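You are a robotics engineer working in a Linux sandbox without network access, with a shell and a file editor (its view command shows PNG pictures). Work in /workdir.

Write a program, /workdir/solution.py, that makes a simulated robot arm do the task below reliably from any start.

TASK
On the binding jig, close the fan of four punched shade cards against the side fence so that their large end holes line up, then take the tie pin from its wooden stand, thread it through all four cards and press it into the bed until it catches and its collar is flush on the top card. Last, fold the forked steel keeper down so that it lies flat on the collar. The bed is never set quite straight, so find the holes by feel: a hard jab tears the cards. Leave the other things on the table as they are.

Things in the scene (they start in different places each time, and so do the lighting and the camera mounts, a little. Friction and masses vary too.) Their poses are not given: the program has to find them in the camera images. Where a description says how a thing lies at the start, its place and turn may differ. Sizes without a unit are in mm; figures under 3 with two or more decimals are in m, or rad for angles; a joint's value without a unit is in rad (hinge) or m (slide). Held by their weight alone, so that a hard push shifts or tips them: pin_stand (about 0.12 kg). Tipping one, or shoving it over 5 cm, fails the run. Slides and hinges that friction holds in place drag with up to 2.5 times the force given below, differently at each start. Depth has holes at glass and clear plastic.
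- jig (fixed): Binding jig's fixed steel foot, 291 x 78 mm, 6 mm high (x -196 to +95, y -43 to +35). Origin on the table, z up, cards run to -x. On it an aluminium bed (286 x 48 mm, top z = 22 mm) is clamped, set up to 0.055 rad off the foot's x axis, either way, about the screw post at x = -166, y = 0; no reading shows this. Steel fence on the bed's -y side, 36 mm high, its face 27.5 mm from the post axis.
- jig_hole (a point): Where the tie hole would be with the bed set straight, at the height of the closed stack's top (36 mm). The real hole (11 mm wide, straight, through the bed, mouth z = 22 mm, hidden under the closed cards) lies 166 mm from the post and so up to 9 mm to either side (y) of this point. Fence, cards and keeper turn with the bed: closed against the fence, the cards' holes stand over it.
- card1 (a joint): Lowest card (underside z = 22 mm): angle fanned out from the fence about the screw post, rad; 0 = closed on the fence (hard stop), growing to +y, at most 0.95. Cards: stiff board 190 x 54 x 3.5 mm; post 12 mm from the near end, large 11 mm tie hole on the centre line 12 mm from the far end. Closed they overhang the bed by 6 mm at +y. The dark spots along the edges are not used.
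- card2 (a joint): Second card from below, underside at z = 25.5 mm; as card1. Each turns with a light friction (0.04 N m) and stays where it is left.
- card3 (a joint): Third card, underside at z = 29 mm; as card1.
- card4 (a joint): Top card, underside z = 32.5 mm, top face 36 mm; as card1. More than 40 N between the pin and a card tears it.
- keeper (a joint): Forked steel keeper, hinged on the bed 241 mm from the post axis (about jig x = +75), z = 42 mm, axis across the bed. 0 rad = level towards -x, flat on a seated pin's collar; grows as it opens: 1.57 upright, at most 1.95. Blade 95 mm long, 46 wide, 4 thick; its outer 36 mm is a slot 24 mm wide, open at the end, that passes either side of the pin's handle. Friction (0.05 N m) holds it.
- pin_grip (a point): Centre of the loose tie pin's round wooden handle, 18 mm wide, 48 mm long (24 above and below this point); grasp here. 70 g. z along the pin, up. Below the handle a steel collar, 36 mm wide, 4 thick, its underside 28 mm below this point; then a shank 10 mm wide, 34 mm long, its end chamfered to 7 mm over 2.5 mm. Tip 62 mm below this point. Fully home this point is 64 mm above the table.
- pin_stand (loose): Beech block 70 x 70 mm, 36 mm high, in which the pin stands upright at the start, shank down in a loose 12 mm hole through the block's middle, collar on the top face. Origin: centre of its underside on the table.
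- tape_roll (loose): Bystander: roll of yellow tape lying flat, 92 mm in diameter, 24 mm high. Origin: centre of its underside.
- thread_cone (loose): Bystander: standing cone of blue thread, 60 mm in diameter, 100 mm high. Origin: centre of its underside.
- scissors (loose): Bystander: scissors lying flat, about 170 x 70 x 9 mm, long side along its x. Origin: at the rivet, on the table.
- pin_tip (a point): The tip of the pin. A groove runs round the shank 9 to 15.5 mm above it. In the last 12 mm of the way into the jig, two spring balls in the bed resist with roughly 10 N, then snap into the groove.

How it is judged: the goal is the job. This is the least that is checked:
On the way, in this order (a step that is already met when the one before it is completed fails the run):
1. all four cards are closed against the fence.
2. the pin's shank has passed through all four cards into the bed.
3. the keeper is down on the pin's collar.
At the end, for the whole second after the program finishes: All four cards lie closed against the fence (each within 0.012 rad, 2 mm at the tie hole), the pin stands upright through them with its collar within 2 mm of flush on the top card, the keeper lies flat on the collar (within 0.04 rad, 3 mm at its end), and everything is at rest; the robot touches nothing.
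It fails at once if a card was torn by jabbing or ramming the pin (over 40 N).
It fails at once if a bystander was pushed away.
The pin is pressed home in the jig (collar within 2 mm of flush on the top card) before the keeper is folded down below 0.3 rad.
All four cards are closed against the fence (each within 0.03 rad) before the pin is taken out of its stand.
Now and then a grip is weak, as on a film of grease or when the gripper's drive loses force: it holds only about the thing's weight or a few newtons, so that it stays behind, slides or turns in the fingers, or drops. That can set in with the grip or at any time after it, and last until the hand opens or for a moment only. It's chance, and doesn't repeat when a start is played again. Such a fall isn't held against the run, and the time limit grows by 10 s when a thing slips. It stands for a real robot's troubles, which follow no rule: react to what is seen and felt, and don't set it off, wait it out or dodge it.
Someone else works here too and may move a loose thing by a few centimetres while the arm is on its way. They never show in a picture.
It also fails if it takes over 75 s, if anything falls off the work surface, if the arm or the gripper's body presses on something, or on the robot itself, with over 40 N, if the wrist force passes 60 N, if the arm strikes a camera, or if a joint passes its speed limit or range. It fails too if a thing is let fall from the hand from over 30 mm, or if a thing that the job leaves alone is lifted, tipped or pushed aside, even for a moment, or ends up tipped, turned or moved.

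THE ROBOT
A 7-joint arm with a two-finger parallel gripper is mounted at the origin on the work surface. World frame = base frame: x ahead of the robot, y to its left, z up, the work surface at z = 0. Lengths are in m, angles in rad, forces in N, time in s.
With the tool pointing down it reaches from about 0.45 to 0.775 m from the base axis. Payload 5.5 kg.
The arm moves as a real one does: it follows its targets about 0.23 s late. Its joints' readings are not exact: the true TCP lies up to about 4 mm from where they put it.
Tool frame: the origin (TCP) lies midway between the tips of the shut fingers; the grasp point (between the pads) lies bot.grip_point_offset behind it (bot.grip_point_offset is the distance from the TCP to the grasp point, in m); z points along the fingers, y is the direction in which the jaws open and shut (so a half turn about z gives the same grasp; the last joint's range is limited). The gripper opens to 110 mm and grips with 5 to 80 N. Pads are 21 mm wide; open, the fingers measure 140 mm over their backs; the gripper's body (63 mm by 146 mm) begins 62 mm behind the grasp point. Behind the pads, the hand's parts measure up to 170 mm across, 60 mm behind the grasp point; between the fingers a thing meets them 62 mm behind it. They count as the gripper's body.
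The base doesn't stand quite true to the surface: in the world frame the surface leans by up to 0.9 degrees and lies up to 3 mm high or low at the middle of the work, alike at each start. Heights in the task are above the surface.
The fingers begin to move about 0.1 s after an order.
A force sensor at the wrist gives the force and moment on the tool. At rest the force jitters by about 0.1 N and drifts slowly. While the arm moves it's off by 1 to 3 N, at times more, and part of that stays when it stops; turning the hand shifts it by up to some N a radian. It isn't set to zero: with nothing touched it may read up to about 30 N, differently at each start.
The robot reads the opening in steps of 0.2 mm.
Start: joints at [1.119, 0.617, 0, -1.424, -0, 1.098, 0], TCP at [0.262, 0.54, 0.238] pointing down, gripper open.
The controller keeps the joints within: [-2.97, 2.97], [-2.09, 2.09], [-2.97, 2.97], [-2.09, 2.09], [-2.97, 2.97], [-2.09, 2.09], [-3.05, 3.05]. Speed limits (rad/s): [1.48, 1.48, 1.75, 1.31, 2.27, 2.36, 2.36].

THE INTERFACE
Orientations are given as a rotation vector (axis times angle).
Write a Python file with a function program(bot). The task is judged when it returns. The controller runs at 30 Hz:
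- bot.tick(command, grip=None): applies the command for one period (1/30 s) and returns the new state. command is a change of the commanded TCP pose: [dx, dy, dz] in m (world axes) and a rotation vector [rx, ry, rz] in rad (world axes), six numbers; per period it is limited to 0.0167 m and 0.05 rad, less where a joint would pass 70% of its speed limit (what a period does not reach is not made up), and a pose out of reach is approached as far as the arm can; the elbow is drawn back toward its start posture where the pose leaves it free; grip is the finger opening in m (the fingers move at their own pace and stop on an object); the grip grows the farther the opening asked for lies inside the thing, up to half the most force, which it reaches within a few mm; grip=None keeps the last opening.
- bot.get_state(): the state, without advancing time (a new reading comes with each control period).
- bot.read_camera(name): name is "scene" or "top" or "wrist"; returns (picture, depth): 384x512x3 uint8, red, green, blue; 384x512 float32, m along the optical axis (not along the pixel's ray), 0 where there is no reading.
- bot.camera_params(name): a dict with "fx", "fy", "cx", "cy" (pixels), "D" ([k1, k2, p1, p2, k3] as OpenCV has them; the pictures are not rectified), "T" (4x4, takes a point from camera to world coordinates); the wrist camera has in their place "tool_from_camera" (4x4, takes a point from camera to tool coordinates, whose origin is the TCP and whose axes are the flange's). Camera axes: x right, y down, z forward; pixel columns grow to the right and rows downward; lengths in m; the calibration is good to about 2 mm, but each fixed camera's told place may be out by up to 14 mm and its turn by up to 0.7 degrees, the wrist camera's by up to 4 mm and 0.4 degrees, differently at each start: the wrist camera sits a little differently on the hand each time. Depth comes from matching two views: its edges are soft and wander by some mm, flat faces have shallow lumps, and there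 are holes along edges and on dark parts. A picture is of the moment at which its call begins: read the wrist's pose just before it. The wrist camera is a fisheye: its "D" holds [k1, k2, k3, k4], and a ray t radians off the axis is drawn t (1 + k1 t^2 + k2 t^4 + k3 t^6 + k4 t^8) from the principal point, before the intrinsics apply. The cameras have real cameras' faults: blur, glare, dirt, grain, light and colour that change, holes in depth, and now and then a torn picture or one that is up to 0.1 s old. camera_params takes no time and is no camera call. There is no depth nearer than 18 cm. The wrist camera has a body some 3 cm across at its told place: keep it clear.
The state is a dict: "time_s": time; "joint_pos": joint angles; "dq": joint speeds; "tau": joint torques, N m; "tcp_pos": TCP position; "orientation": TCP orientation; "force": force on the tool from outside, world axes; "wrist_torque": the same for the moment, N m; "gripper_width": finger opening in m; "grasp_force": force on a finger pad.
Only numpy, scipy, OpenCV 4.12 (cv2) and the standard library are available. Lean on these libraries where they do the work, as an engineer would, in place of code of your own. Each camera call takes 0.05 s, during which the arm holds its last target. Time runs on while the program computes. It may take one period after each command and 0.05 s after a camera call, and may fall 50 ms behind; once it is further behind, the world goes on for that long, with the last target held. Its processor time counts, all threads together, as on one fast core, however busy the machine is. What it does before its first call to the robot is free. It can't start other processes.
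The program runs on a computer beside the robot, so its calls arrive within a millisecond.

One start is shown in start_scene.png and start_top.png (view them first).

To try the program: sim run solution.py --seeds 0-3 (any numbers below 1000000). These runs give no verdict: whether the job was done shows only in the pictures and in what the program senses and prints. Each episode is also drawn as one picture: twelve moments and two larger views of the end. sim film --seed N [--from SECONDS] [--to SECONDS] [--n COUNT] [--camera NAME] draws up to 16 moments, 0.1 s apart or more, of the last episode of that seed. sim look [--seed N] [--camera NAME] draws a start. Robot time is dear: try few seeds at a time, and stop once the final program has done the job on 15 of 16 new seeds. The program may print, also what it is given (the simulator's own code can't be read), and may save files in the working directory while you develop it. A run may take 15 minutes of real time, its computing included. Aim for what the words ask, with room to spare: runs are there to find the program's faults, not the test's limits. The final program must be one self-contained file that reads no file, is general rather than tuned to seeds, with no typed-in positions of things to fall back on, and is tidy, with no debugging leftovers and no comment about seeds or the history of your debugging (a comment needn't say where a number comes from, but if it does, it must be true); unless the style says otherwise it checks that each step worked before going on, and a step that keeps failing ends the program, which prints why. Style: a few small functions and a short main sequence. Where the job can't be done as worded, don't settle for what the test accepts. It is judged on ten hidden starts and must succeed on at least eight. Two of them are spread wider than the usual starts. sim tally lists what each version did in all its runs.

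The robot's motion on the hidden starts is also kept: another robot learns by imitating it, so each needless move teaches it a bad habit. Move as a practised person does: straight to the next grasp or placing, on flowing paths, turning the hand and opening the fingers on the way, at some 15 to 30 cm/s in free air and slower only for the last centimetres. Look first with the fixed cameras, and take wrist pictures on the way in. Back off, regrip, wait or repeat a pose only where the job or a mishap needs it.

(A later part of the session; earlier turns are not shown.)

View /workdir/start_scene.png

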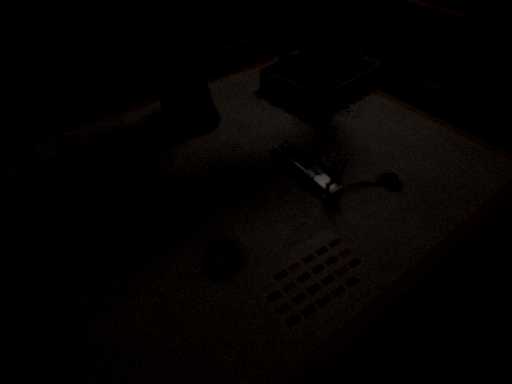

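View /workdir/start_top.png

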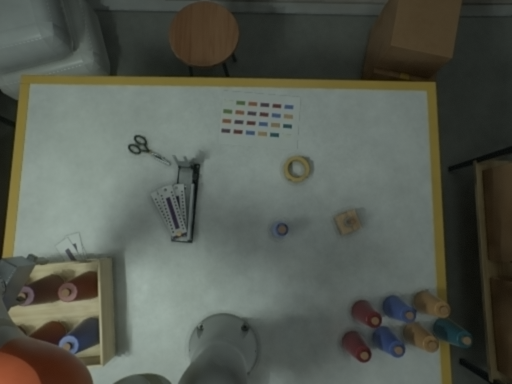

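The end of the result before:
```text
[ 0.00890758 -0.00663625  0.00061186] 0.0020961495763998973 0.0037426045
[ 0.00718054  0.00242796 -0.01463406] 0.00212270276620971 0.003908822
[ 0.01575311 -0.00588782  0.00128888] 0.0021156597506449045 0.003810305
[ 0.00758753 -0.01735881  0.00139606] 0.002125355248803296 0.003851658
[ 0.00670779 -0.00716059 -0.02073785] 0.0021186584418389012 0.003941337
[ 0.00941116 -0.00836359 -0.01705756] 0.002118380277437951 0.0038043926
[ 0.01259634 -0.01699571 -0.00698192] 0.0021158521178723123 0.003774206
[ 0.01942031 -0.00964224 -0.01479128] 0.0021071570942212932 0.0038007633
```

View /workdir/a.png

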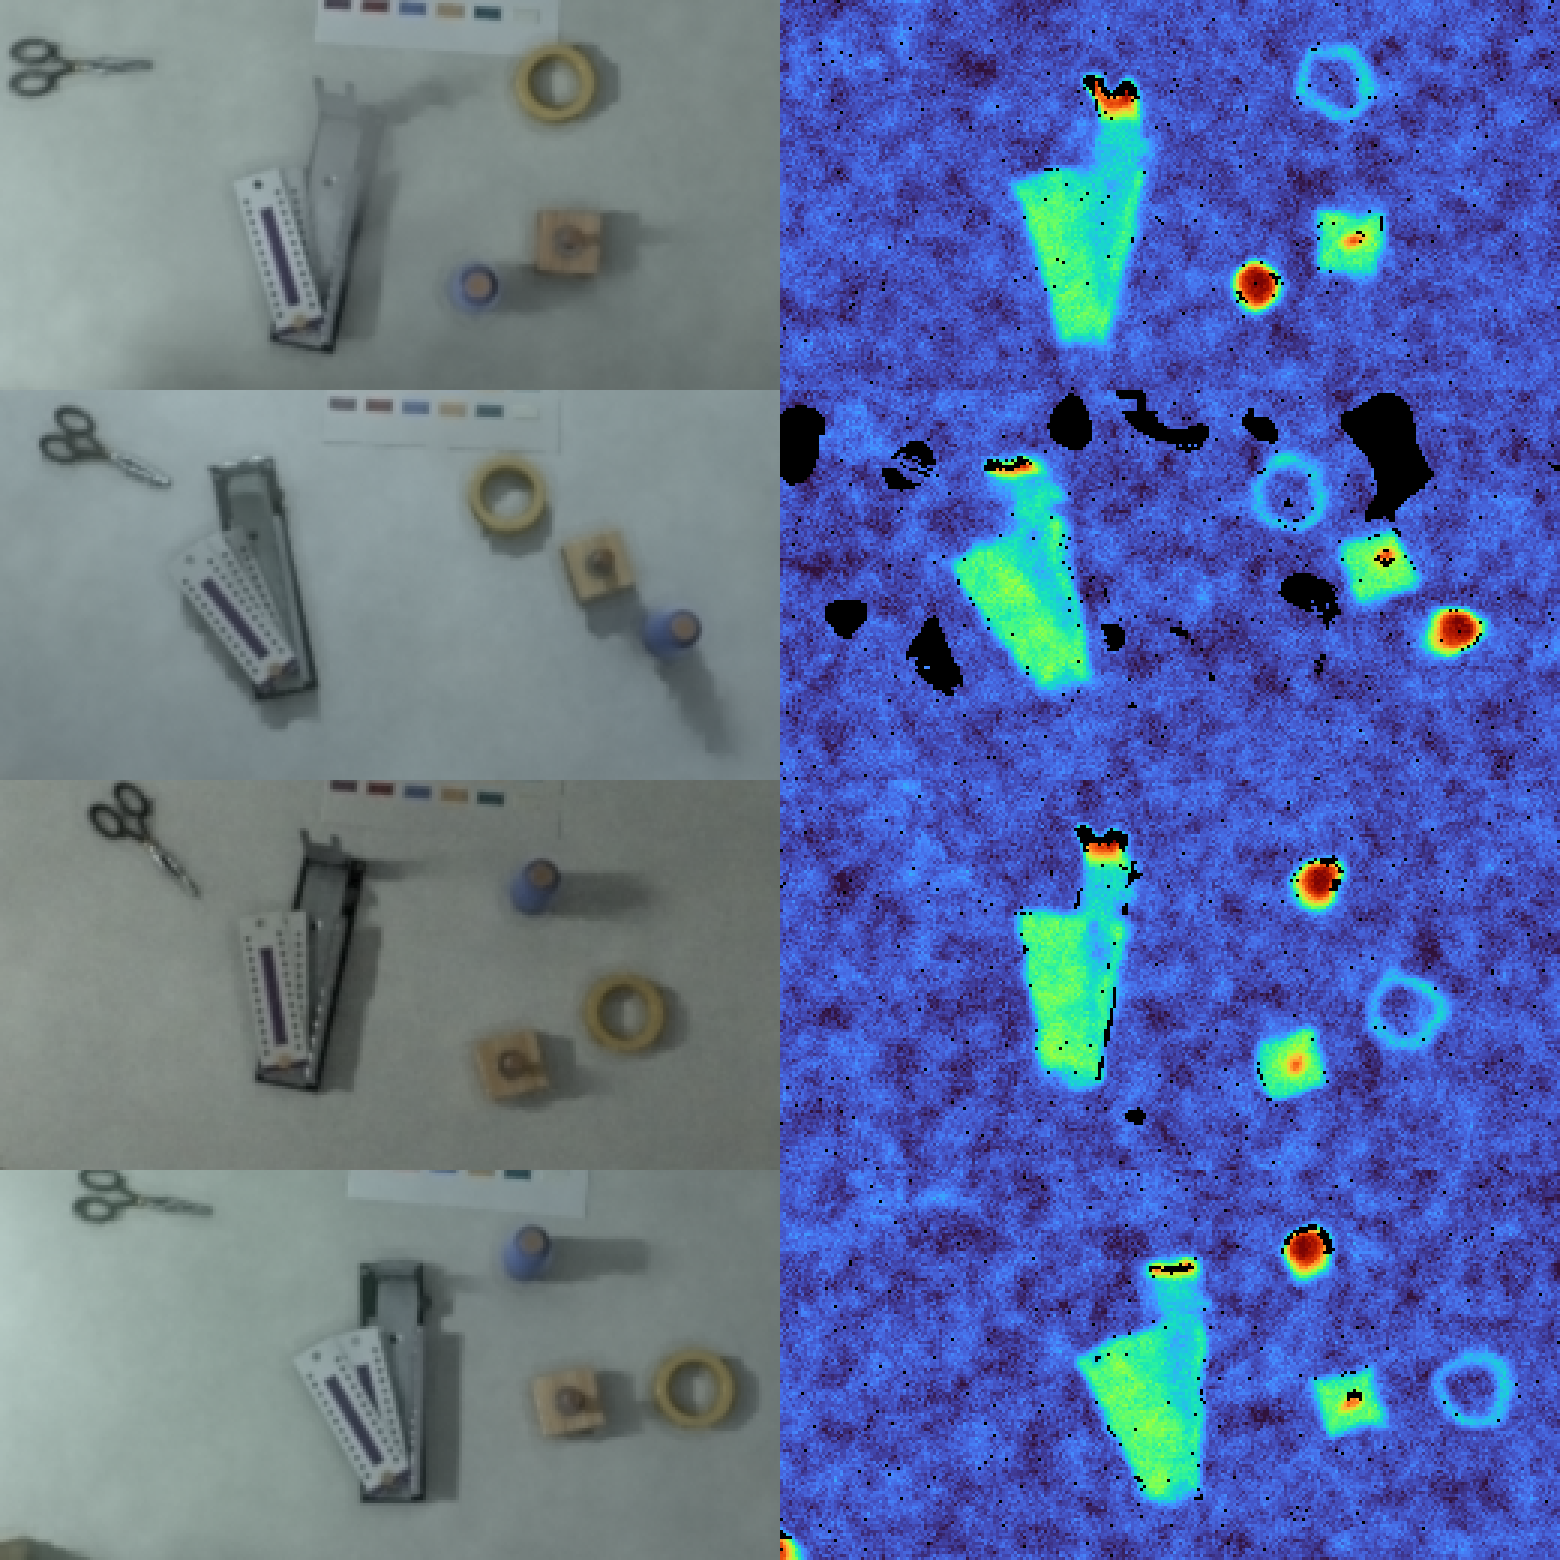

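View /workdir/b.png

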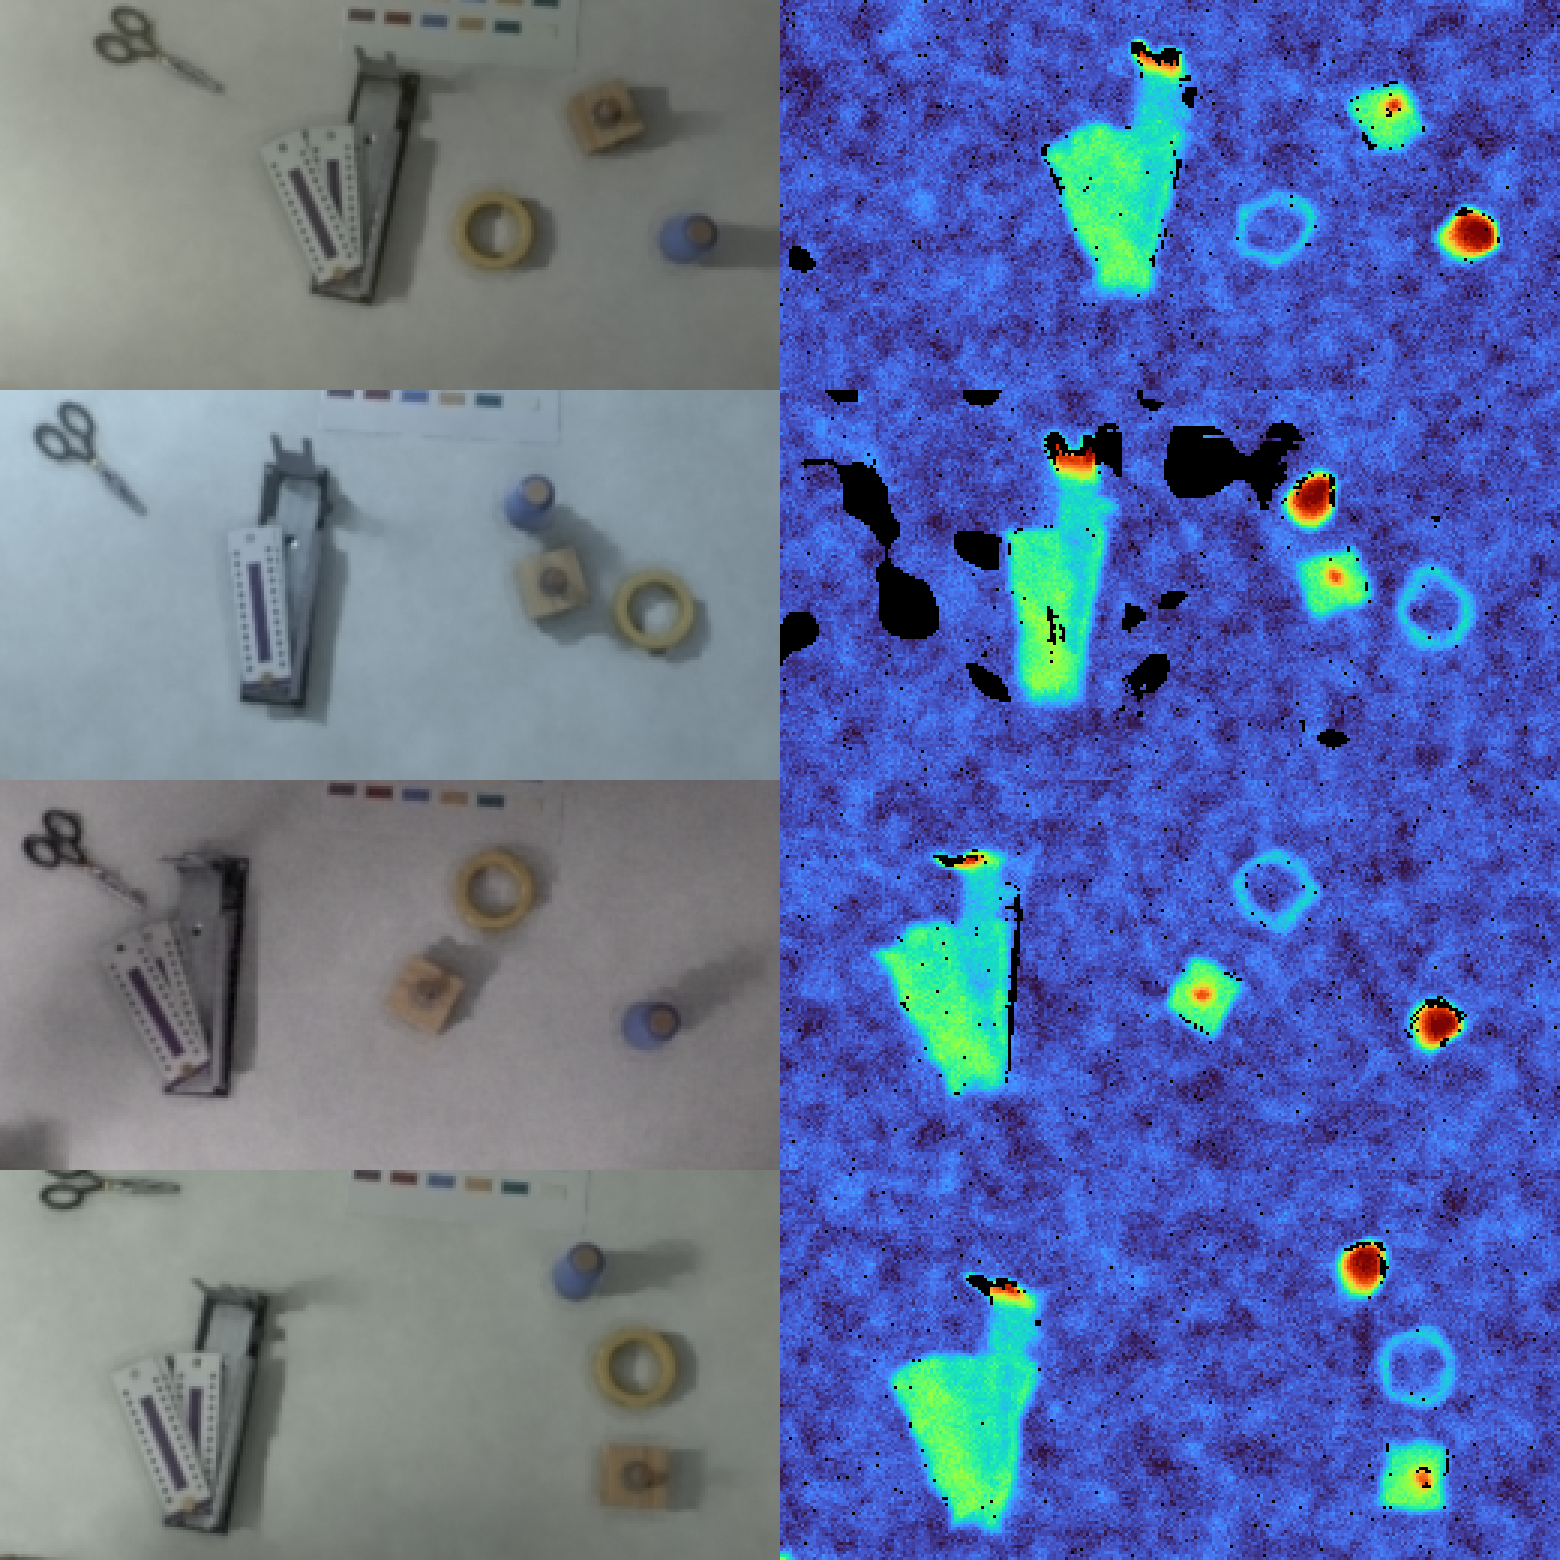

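```bash
cd /workdir; cat > ex.py <<'E'
import numpy as np, pickle, cv2
from scipy.spatial.transform import Rotation as R
def down(yaw): return R.from_euler('z',yaw)*R.from_rotvec([0,np.pi,0])
def program(bot):
    log=[];pics=[]
    s=bot.get_state(); c={'p':s['tcp_pos'].copy(),'R':R.from_rotvec(s['orientation'])}
    def snap():
        s=bot.get_state(); pics.append((s,bot.read_camera('wrist')))
    def go(p,yaw,g=None,v=.25,every=0,hold=15):
        p0=c['p'].copy();d=np.array(p)-p0; rv=(down(yaw)*c['R'].inv()).as_rotvec()
        n=int(max(np.linalg.norm(d)/v*1.5,np.linalg.norm(rv)*1.5,.3)*30); u0=0
        for i in range(1,n+1+hold):
            t=min(i/n,1);u=t*t*(3-2*t)
            s=bot.tick(np.r_[d,rv]*(u-u0),g);u0=u; log.append((s,p0+d*u))
            if every and i%every==0 and i<n: snap()
        c['p']=np.array(p,float);c['R']=down(yaw); snap()
    top=bot.read_camera('top')
    go([.55,.12,.2],.3,0.0,every=12)
    go([.55,.10,.12],0,0.0)
    go([.55,.02,.12],0,0.03)
    go([.56,-.27,.2],0,0.06,every=12)
    go([.56,-.27,.12],0,0.06)
    pickle.dump(dict(log=log,pics=pics,wp=bot.camera_params('wrist'),top=top,tp=bot.camera_params('top')),open('d/ex0.pkl','wb'))
E
sim run ex.py --seeds 0; ls pics; python3 -c "
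import pickle,cv2,numpy as np
o=pickle.load(open('d/ex0.pkl','rb'))
for s,p in o['log'][::4]: print(round(s['time_s'],3),(p*1000).round(1),((s['tcp_pos']-p)*1000).round(2),s['force'].round(1),s['gripper_width'])
ims=[p[1][0][...,::-1] for p in o['pics']]
print(len(ims))
while len(ims)%3: ims.append(ims[0]*0)
cv2.imwrite('a.png',np.vstack([np.hstack(ims[i:i+3]) for i in range(0,len(ims),3)]))
"
```

View /workdir/a.png

```text
seed 0: ran (10.88 s)
  peaks (forces smoothed over 0.04 s; joint_speed as a share of its limit): {'wrist_N': 1.95, 'joint_speed': 0.26}
seed 0 drawn, picture: /workdir/pics/film_9_0.png
1 run
film_9_0.png
0.083 [262.1 539.7 237.5] [-0.1   0.15  0.01] [  8.1  16.  -26.9] 0.11044799999999999
0.217 [264.5 536.2 237.2] [-2.33  3.41  0.3 ] [  7.8  16.7 -27. ] 0.096304
0.35 [269.9 528.3 236.5] [-6.25  9.08  0.8 ] [  7.8  17.6 -26.4] 0.044511999999999996
0.533 [277.9 516.6 235.4] [-8.53 12.53  1.11] [  8.2  16.4 -28.4] 0.0014559999999999998
0.667 [288.4 501.3 234.1] [-13.46  19.78   1.76] [  7.8  17.3 -26.4] 0.000416
0.8 [300.9 483.1 232.4] [-17.78  26.26   2.33] [  7.5  16.9 -27.6] 0.000416
0.983 [315.2 462.2 230.6] [-16.74  25.14   2.24] [  8.6  14.3 -28.2] 0.000416
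1.117 [331.1 439.1 228.5] [-21.72  32.42   2.89] [  7.9  17.3 -26.9] 0.000416
1.25 [348.1 414.2 226.3] [-25.37  38.01   3.38] [  8.6  16.6 -26.9] 0.000416
1.433 [366.1 388.  223.9] [-21.6   32.95   2.92] [ 11.4  13.2 -27.7] 0.000416
1.567 [384.7 361.  221.5] [-26.14  39.42   3.5 ] [  8.8  16.2 -26.8] 0.000416
1.7 [403.6 333.4 219.1] [-28.89  43.65   3.86] [ 10.1  16.  -27.2] 0.000416
1.883 [422.6 305.7 216.6] [-23.31  35.81   3.14] [ 12.6  13.3 -27.6] 0.000416
2.017 [441.3 278.5 214.2] [-26.87  40.76   3.61] [ 10.9  15.  -26.8] 0.000416
2.15 [459.4 252.  211.8] [-28.47  43.14   3.8 ] [ 10.3  15.9 -27.7] 0.000416
2.333 [476.7 226.8 209.5] [-21.91  33.67   2.96] [ 13.3  14.8 -26.7] 0.000416
2.467 [492.9 203.2 207.4] [-23.97  36.32   3.2 ] [ 11.7  15.  -26.9] 0.000416
2.6 [507.6 181.7 205.5] [-24.03  36.39   3.22] [ 11.5  12.9 -27.2] 0.000416
2.783 [520.6 162.8 203.8] [-17.26  26.39   2.35] [ 15.   12.6 -28.8] 0.000416
2.917 [531.6 146.8 202.4] [-17.25  26.04   2.32] [ 13.9  13.4 -27.3] 0.000416
3.05 [540.3 134.1 201.3] [-15.47  23.31   2.09] [ 12.5  12.2 -25.8] 0.000416
3.233 [546.4 125.2 200.5] [-9.26 13.99  1.25] [ 14.   11.8 -27.5] 0.000416
3.367 [549.6 120.6 200.1] [-6.65  9.97  0.89] [ 13.   12.  -27.1] 0.000416
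3.5 [550. 120. 200.] [-3.12  4.67  0.41] [ 13.6  12.9 -27.6] 0.000416
3.633 [550. 120. 200.] [-1.17  1.73  0.15] [ 12.7  12.6 -27.8] 0.000416
3.767 [550. 120. 200.] [-0.41  0.6   0.05] [ 13.1  12.8 -27. ] 0.000416
3.9 [550. 120. 200.] [-0.13  0.21  0.01] [ 13.1  12.8 -27.2] 0.000416
4.083 [550.  117.6 190.6] [-0.01  2.36  9.25] [ 13.   12.8 -26.2] 0.000416
4.217 [550. 110. 160.] [ 0.18  8.4  33.38] [ 13.2  12.1 -24.2] 0.000416
4.35 [550.  102.4 129.4] [ 0.49 11.4  44.29] [ 13.8  11.6 -27.1] 0.000416
4.483 [550. 100. 120.] [ 0.48  7.54 28.27] [ 13.8  12.  -29.4] 0.000416
4.617 [550. 100. 120.] [ 0.25  3.08 11.27] [ 14.1  10.4 -28.3] 0.000416
4.75 [550. 100. 120.] [0.04 1.09 4.02] [ 13.6  10.1 -26.9] 0.000416
4.883 [550. 100. 120.] [0.01 0.37 1.39] [ 14.1  10.5 -27. ] 0.000416
5.067 [550.   95.6 120. ] [-0.    4.49  0.31] [ 14.   10.9 -27.3] 0.000416
5.2 [550.   68.5 120. ] [1.000e-02 2.782e+01 9.000e-02] [ 14.   11.8 -27.7] 0.022463999999999998
5.333 [550.   35.9 120. ] [ 0.22 44.    0.  ] [ 14.3  12.1 -27.6] 0.029536
5.467 [550.  20. 120.] [5.700e-01 3.445e+01 1.000e-02] [ 13.2   9.8 -27. ] 0.029952
5.6 [550.  20. 120.] [4.500e-01 1.428e+01 1.000e-02] [ 13.8   9.4 -26.5] 0.029952
5.733 [550.  20. 120.] [0.2  5.19 0.  ] [ 14.7   9.8 -26.2] 0.029952
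5.867 [550.  20. 120.] [ 0.07  1.81 -0.  ] [ 14.1  10.4 -26.9] 0.029952
6.05 [550.   19.7 120.1] [ 0.    0.7  -0.08] [ 14.   10.9 -26.9] 0.029952
6.183 [550.2  13.  121.9] [-0.26  6.65 -1.8 ] [ 13.8  11.4 -26.7] 0.044303999999999996
6.317 [550.7  -1.5 125.9] [-0.58 16.95 -4.65] [ 13.2  11.2 -26.6] 0.059072
6.5 [551.5 -22.3 131.7] [-0.64 22.45 -6.18] [ 12.7  10.  -27.4] 0.059904
6.633 [552.3 -48.1 138.8] [-0.97 33.98 -9.36] [ 13.7  11.8 -27.4] 0.059904
6.767 [553.4 -77.5 146.9] [ -1.08  43.05 -11.87] [ 13.9  11.2 -27.6] 0.059904
6.95 [ 554.4 -108.9  155.6] [ -0.58  38.66 -10.68] [ 13.8   9.4 -25.9] 0.059904
7.083 [ 555.6 -141.1  164.4] [ -0.89  46.52 -12.85] [ 14.1  11.7 -26.5] 0.059904
7.217 [ 556.6 -172.5  173.1] [ -0.86  50.3  -13.9 ] [ 13.4  12.3 -27.3] 0.059904
7.4 [ 557.7 -201.9  181.2] [ -0.31  38.83 -10.76] [ 13.8   9.8 -24.8] 0.059904
7.533 [ 558.5 -227.7  188.3] [ -0.58  40.36 -11.17] [ 14.1  11.9 -27.3] 0.059904
7.667 [ 559.3 -248.5  194.1] [ -0.53  37.22 -10.3 ] [ 12.8  10.8 -28. ] 0.059904
7.85 [ 559.8 -263.   198.1] [-0.2  22.47 -6.24] [ 14.7   9.8 -26.1] 0.059904
7.983 [ 560.  -269.7  199.9] [-0.2  15.27 -4.25] [ 12.9  10.  -26.8] 0.059904
8.117 [ 560. -270.  200.] [-0.07  6.52 -1.83] [ 13.6  10.5 -26.5] 0.059904
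8.25 [ 560. -270.  200.] [-0.03  2.38 -0.68] [ 14.1  10.2 -26.8] 0.059904
8.383 [ 560. -270.  200.] [-0.01  0.83 -0.24] [ 13.8  10.7 -26.7] 0.059904
8.517 [ 560. -270.  200.] [-0.01  0.28 -0.08] [ 13.8  11.  -27. ] 0.059904
8.7 [ 560.  -270.   184.1] [ 0.06  0.03 15.13] [ 13.9  10.5 -25.5] 0.059904
8.833 [ 560.  -270.   151.5] [ 0.26 -0.12 38.24] [ 13.7  11.1 -26. ] 0.059904
8.967 [ 560.  -270.   124.4] [ 0.48 -0.24 43.03] [ 13.2   9.2 -24.9] 0.059904
9.1 [ 560. -270.  120.] [ 0.36 -0.18 22.88] [ 13.2  10.3 -28.6] 0.059904
9.233 [ 560. -270.  120.] [ 0.09 -0.05  8.74] [ 13.8  11.  -28.3] 0.059904
9.367 [ 560. -270.  120.] [ 0.01 -0.02  3.1 ] [ 14.1  10.9 -27.4] 0.059904
9.5 [ 560. -270.  120.] [ 0.   -0.01  1.06] [ 13.8  10.8 -27. ] 0.059904
16
```

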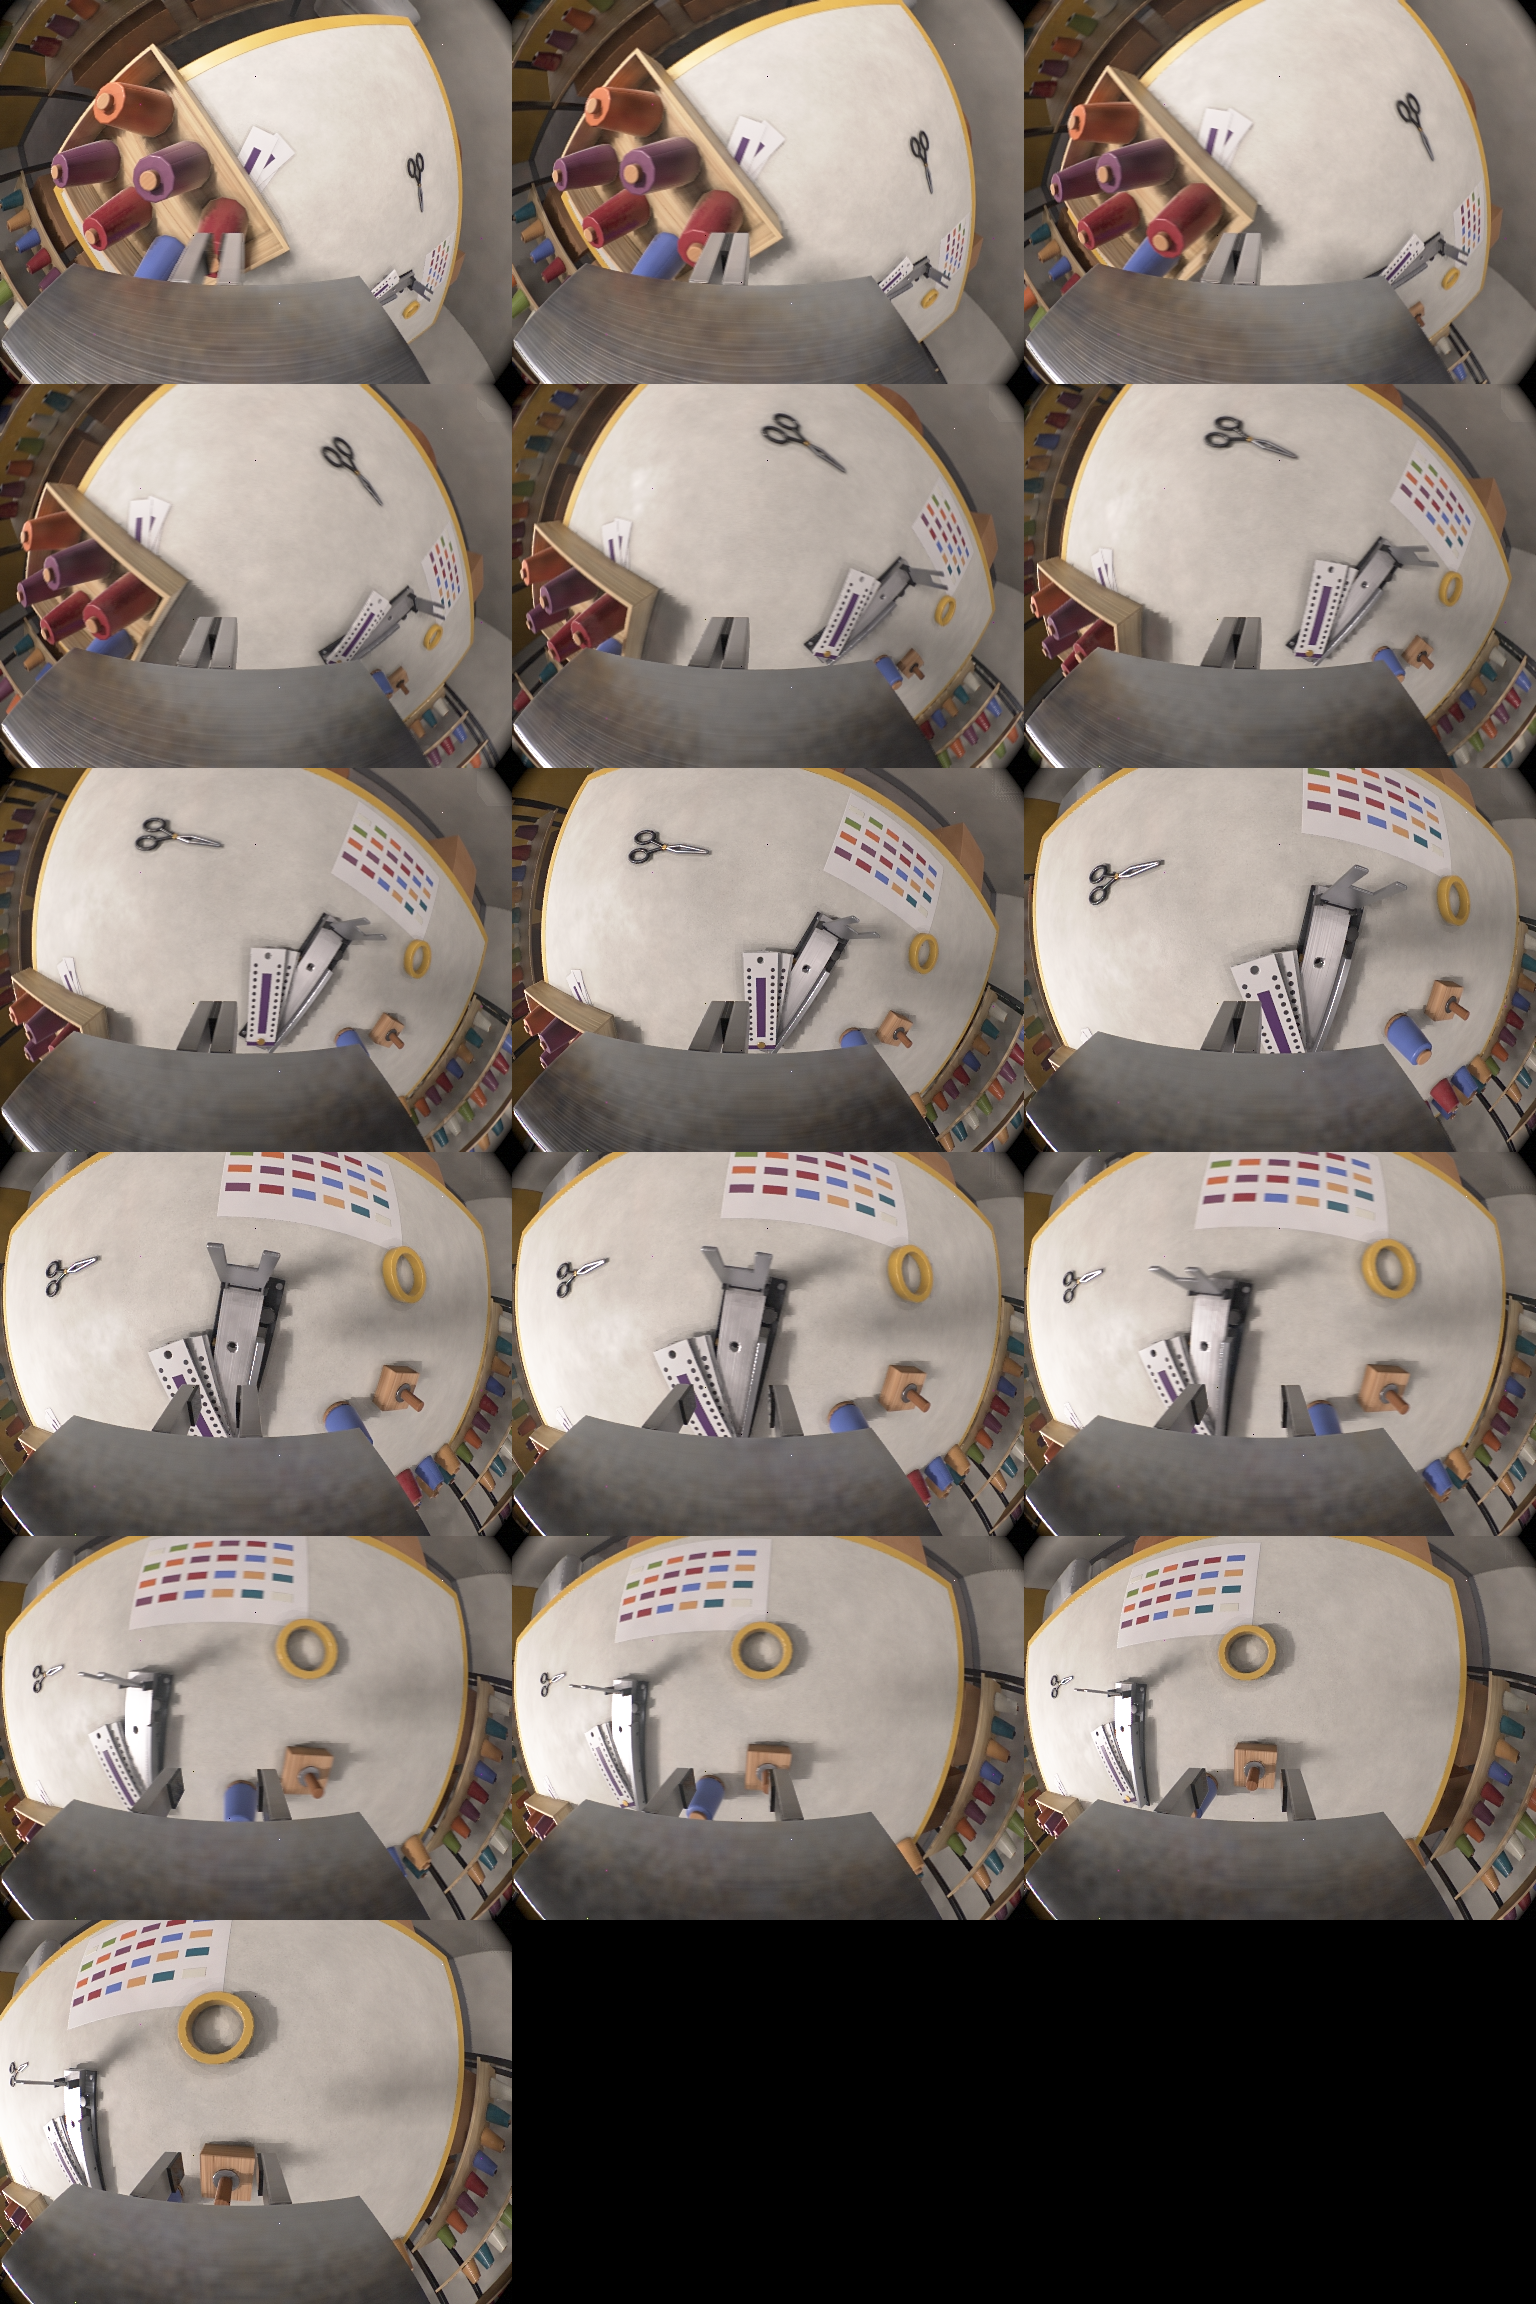

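```bash
cd /workdir; cat > lib.py <<'E'
import pickle,cv2,numpy as np
from scipy.spatial.transform import Rotation as R
def pose(s,wp):
    T=np.eye(4);T[:3,:3]=R.from_rotvec(s['orientation']).as_matrix();T[:3,3]=s['tcp_pos'];return T@wp['tool_from_camera']
def proj(P,T,wp):
    q=(P-T[:3,3])@T[:3,:3]; r=np.hypot(q[...,0],q[...,1])+1e-12; t=np.arctan2(r,q[...,2]);k=wp['D']
    d=t*(1+k[0]*t**2+k[1]*t**4+k[2]*t**6+k[3]*t**8)/r
    return np.stack([q[...,0]*d*wp['fx']+wp['cx'],q[...,1]*d*wp['fy']+wp['cy']],-1)
def ortho(im,T,wp,c,z,half,res,yaw=0):
    g=np.arange(-half,half,res); a,b=np.meshgrid(-g,-g,indexing='ij')
    P=np.dstack([c[0]+a*np.cos(yaw)-b*np.sin(yaw),c[1]+a*np.sin(yaw)+b*np.cos(yaw),a*0+z])
    return cv2.remap(im,proj(P,T,wp).astype(np.float32),None,cv2.INTER_CUBIC)
def rays(wp):
    K=np.array([[wp['fx'],0,wp['cx']],[0,wp['fy'],wp['cy']],[0,0,1]])
    uv=np.dstack(np.meshgrid(np.arange(512.),np.arange(384.))).reshape(-1,1,2)
    n=cv2.fisheye.undistortPoints(uv,K,wp['D']).reshape(384,512,2);return np.dstack([n,np.ones((384,512))])
E
cat > v3.py <<'E'
from lib import *
o=pickle.load(open('d/ex0.pkl','rb'));wp=o['wp'];ry=rays(wp)
A=[]
for i in (5,7,9):
    s,(im,d)=o['pics'][i];A.append(ortho(im[...,::-1],pose(s,wp),wp,(.58,.03),.036,.16,.32/512))
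B=[]
for i in (5,7,14):
    s,(im,d)=o['pics'][i];T=pose(s,wp);P=(ry*d[...,None])@T[:3,:3].T+T[:3,3]
    v=cv2.applyColorMap(np.clip((P[...,2]+.01)/.11*255,0,255).astype(np.uint8),cv2.COLORMAP_TURBO);v[d==0]=0;B.append(v)
    m=(d>0)&(abs(P[...,2])<.012)&(P[...,0]>.4)&(P[...,0]<.8)&(abs(P[...,1]-T[1,3])<.25);Q=P[m];M=np.c_[Q[:,0]-.6,Q[:,1],np.ones(len(Q))];c=np.linalg.lstsq(M,Q[:,2],rcond=None)[0];print(c,np.std(Q[:,2]-M@c))
C=[]
for i,(x,y) in ((4,(150,210)),(14,(170,190)),(15,(160,200))):
    C.append(cv2.resize(o['pics'][i][1][0][y:y+96,x:x+128,::-1],None,fx=4,fy=4,interpolation=cv2.INTER_CUBIC))
cv2.imwrite('a.png',np.vstack([np.hstack(A),np.hstack(B),np.hstack(C)]))
E
python3 v3.py; sim film --seed 0 --from 4 --to 6 --n 4
```

View /workdir/a.png

View /workdir/pics/film_9_0.png

```text
[0.0148014  0.00073817 0.00208538] 0.0014184378139164469
[ 0.01621905 -0.00047261  0.0029827 ] 0.0012875622175112995
[ 0.01816397 -0.0037498   0.00547068] 0.0009679636723176369
picture: /workdir/pics/part_0_0.png
```

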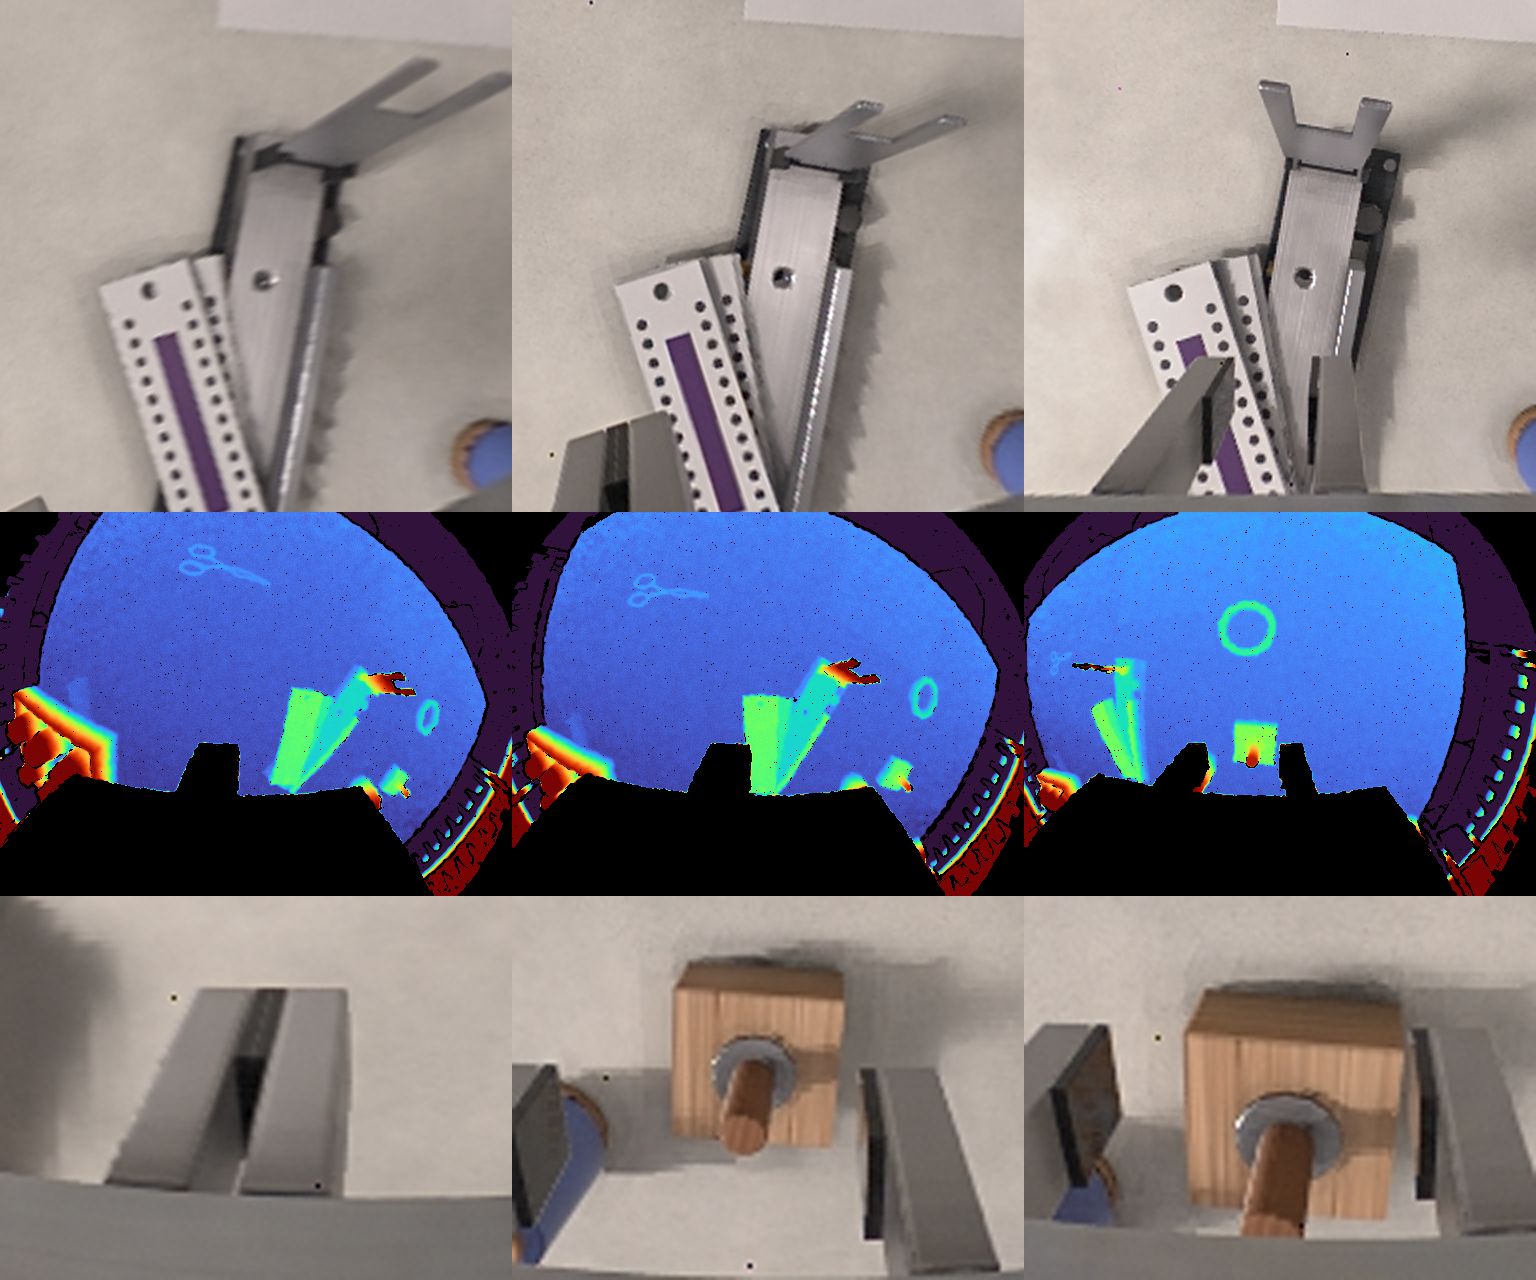

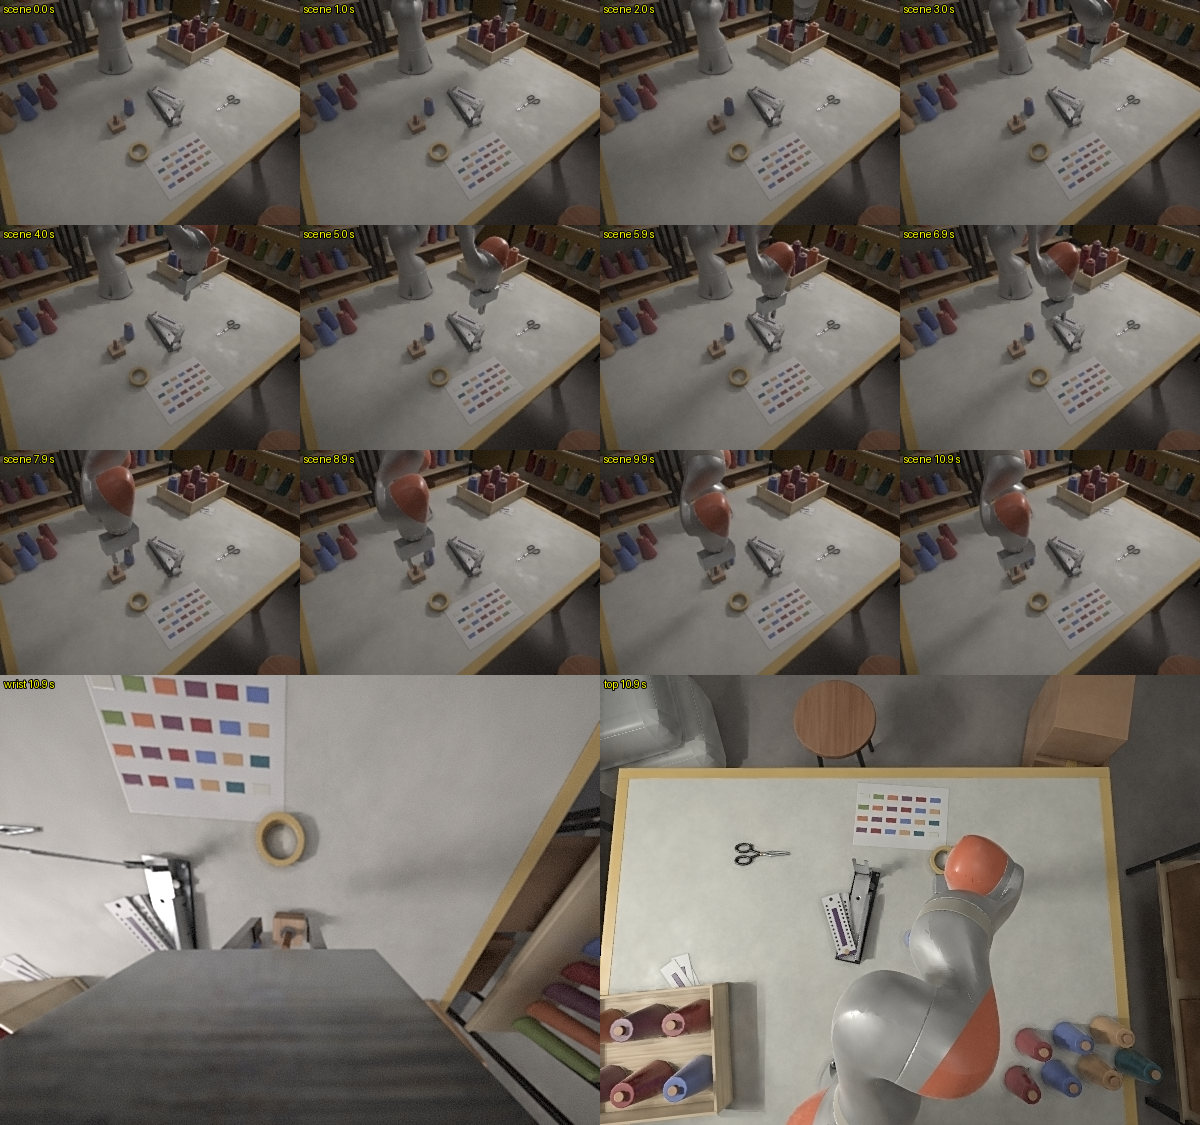

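```bash
cd /workdir; cat > v4.py <<'E'
from lib import *
o=pickle.load(open('d/ex0.pkl','rb'));wp=o['wp'];ry=rays(wp)
y,z=np.meshgrid(np.arange(-.04,.04,.0002),np.arange(-.07,.02,.0002))
P=np.dstack([y*0-.0105,y,z])
A=[cv2.remap(o['pics'][i][1][0][...,::-1],proj(P,wp['tool_from_camera'],wp).astype(np.float32),None,cv2.INTER_CUBIC) for i in (3,4)]
for a in A:
    for k in range(0,400,25): a[:,k,2]=200
    a[350,:,1]=255
s,(im,d)=o['pics'][6];T=pose(s,wp)
B=[]
for i in (5,6):
    s,(im,d)=o['pics'][i];T=pose(s,wp)
    b=ortho(im[...,::-1],T,wp,(.535,.047),.0385,.1125,.00025,.29);B.append(b[:900,250:650])
    g=cv2.GaussianBlur(b[:900,250:650,1].astype(np.float32),(0,0),3)
    n,l,st,c=cv2.connectedComponentsWithStats((g<130).astype(np.uint8))
    for k in range(1,n):
        if 100<st[k,4]<40000: print((c[k]/4).round(1),st[k,2:4]/4)
    print()
cv2.imwrite('a.png',np.hstack([np.vstack([a[:450,:400] for a in A])]+B))
E
python3 v4.py
```

View /workdir/a.png

```text
[69.8 43.6] [ 80.5 108. ]
[ 9.2 61.3] [10.5   2.25]
[ 7.2 75.2] [ 8.   10.25]
[76.6 89.7] [12.75 13.5 ]
[27.8 90.8] [5.75 5.75]
[ 60.6 170.4] [ 63.5 126.5]
[ 28.  103.1] [5.75 5.5 ]
[ 51.3 105.4] [2.5  5.25]
[  9.7 162.7] [ 16.75 116.75]
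[ 28.1 115.4] [5.5 5.5]
[ 39.5 116.8] [6.75 9.5 ]
[ 39.  128.2] [5.75 9.75]
[ 28.1 127.7] [5.5  5.25]
[ 81.7 188.3] [47.5 91.5]
[ 28.3 140. ] [5.75 5.5 ]
[ 28.5 152.1] [5.75 5.75]
[ 28.7 164.4] [5.75 5.75]
[ 28.7 176.7] [5.75 5.25]
[ 28.9 188.8] [6.   5.75]
[ 29.2 200.9] [6. 6.]
[ 29.1 213. ] [5.5 5.5]
[ 29.3 223.9] [5.5  2.25]

[ 8.3 75.6] [ 8. 10.]
[81.  89.1] [12.75 13.25]
[28.6 91.3] [5.5  5.75]
[ 28.8 103.6] [6.   5.75]
[ 10.8 162.8] [ 17.5  116.75]
[ 29.  115.8] [6. 6.]
[ 29.1 128. ] [5.75 5.75]
[ 29.4 140.4] [6.  5.5]
[ 29.6 152.5] [6.   6.25]
[ 29.7 164.8] [6.25 6.25]
[ 29.9 176.9] [5.5 6. ]
[ 30.1 189.4] [6. 6.]
[ 30.5 201.2] [6.25 6.  ]
[ 30.6 213.4] [5.75 6.  ]
[ 30.8 224. ] [5.25 2.  ]
```

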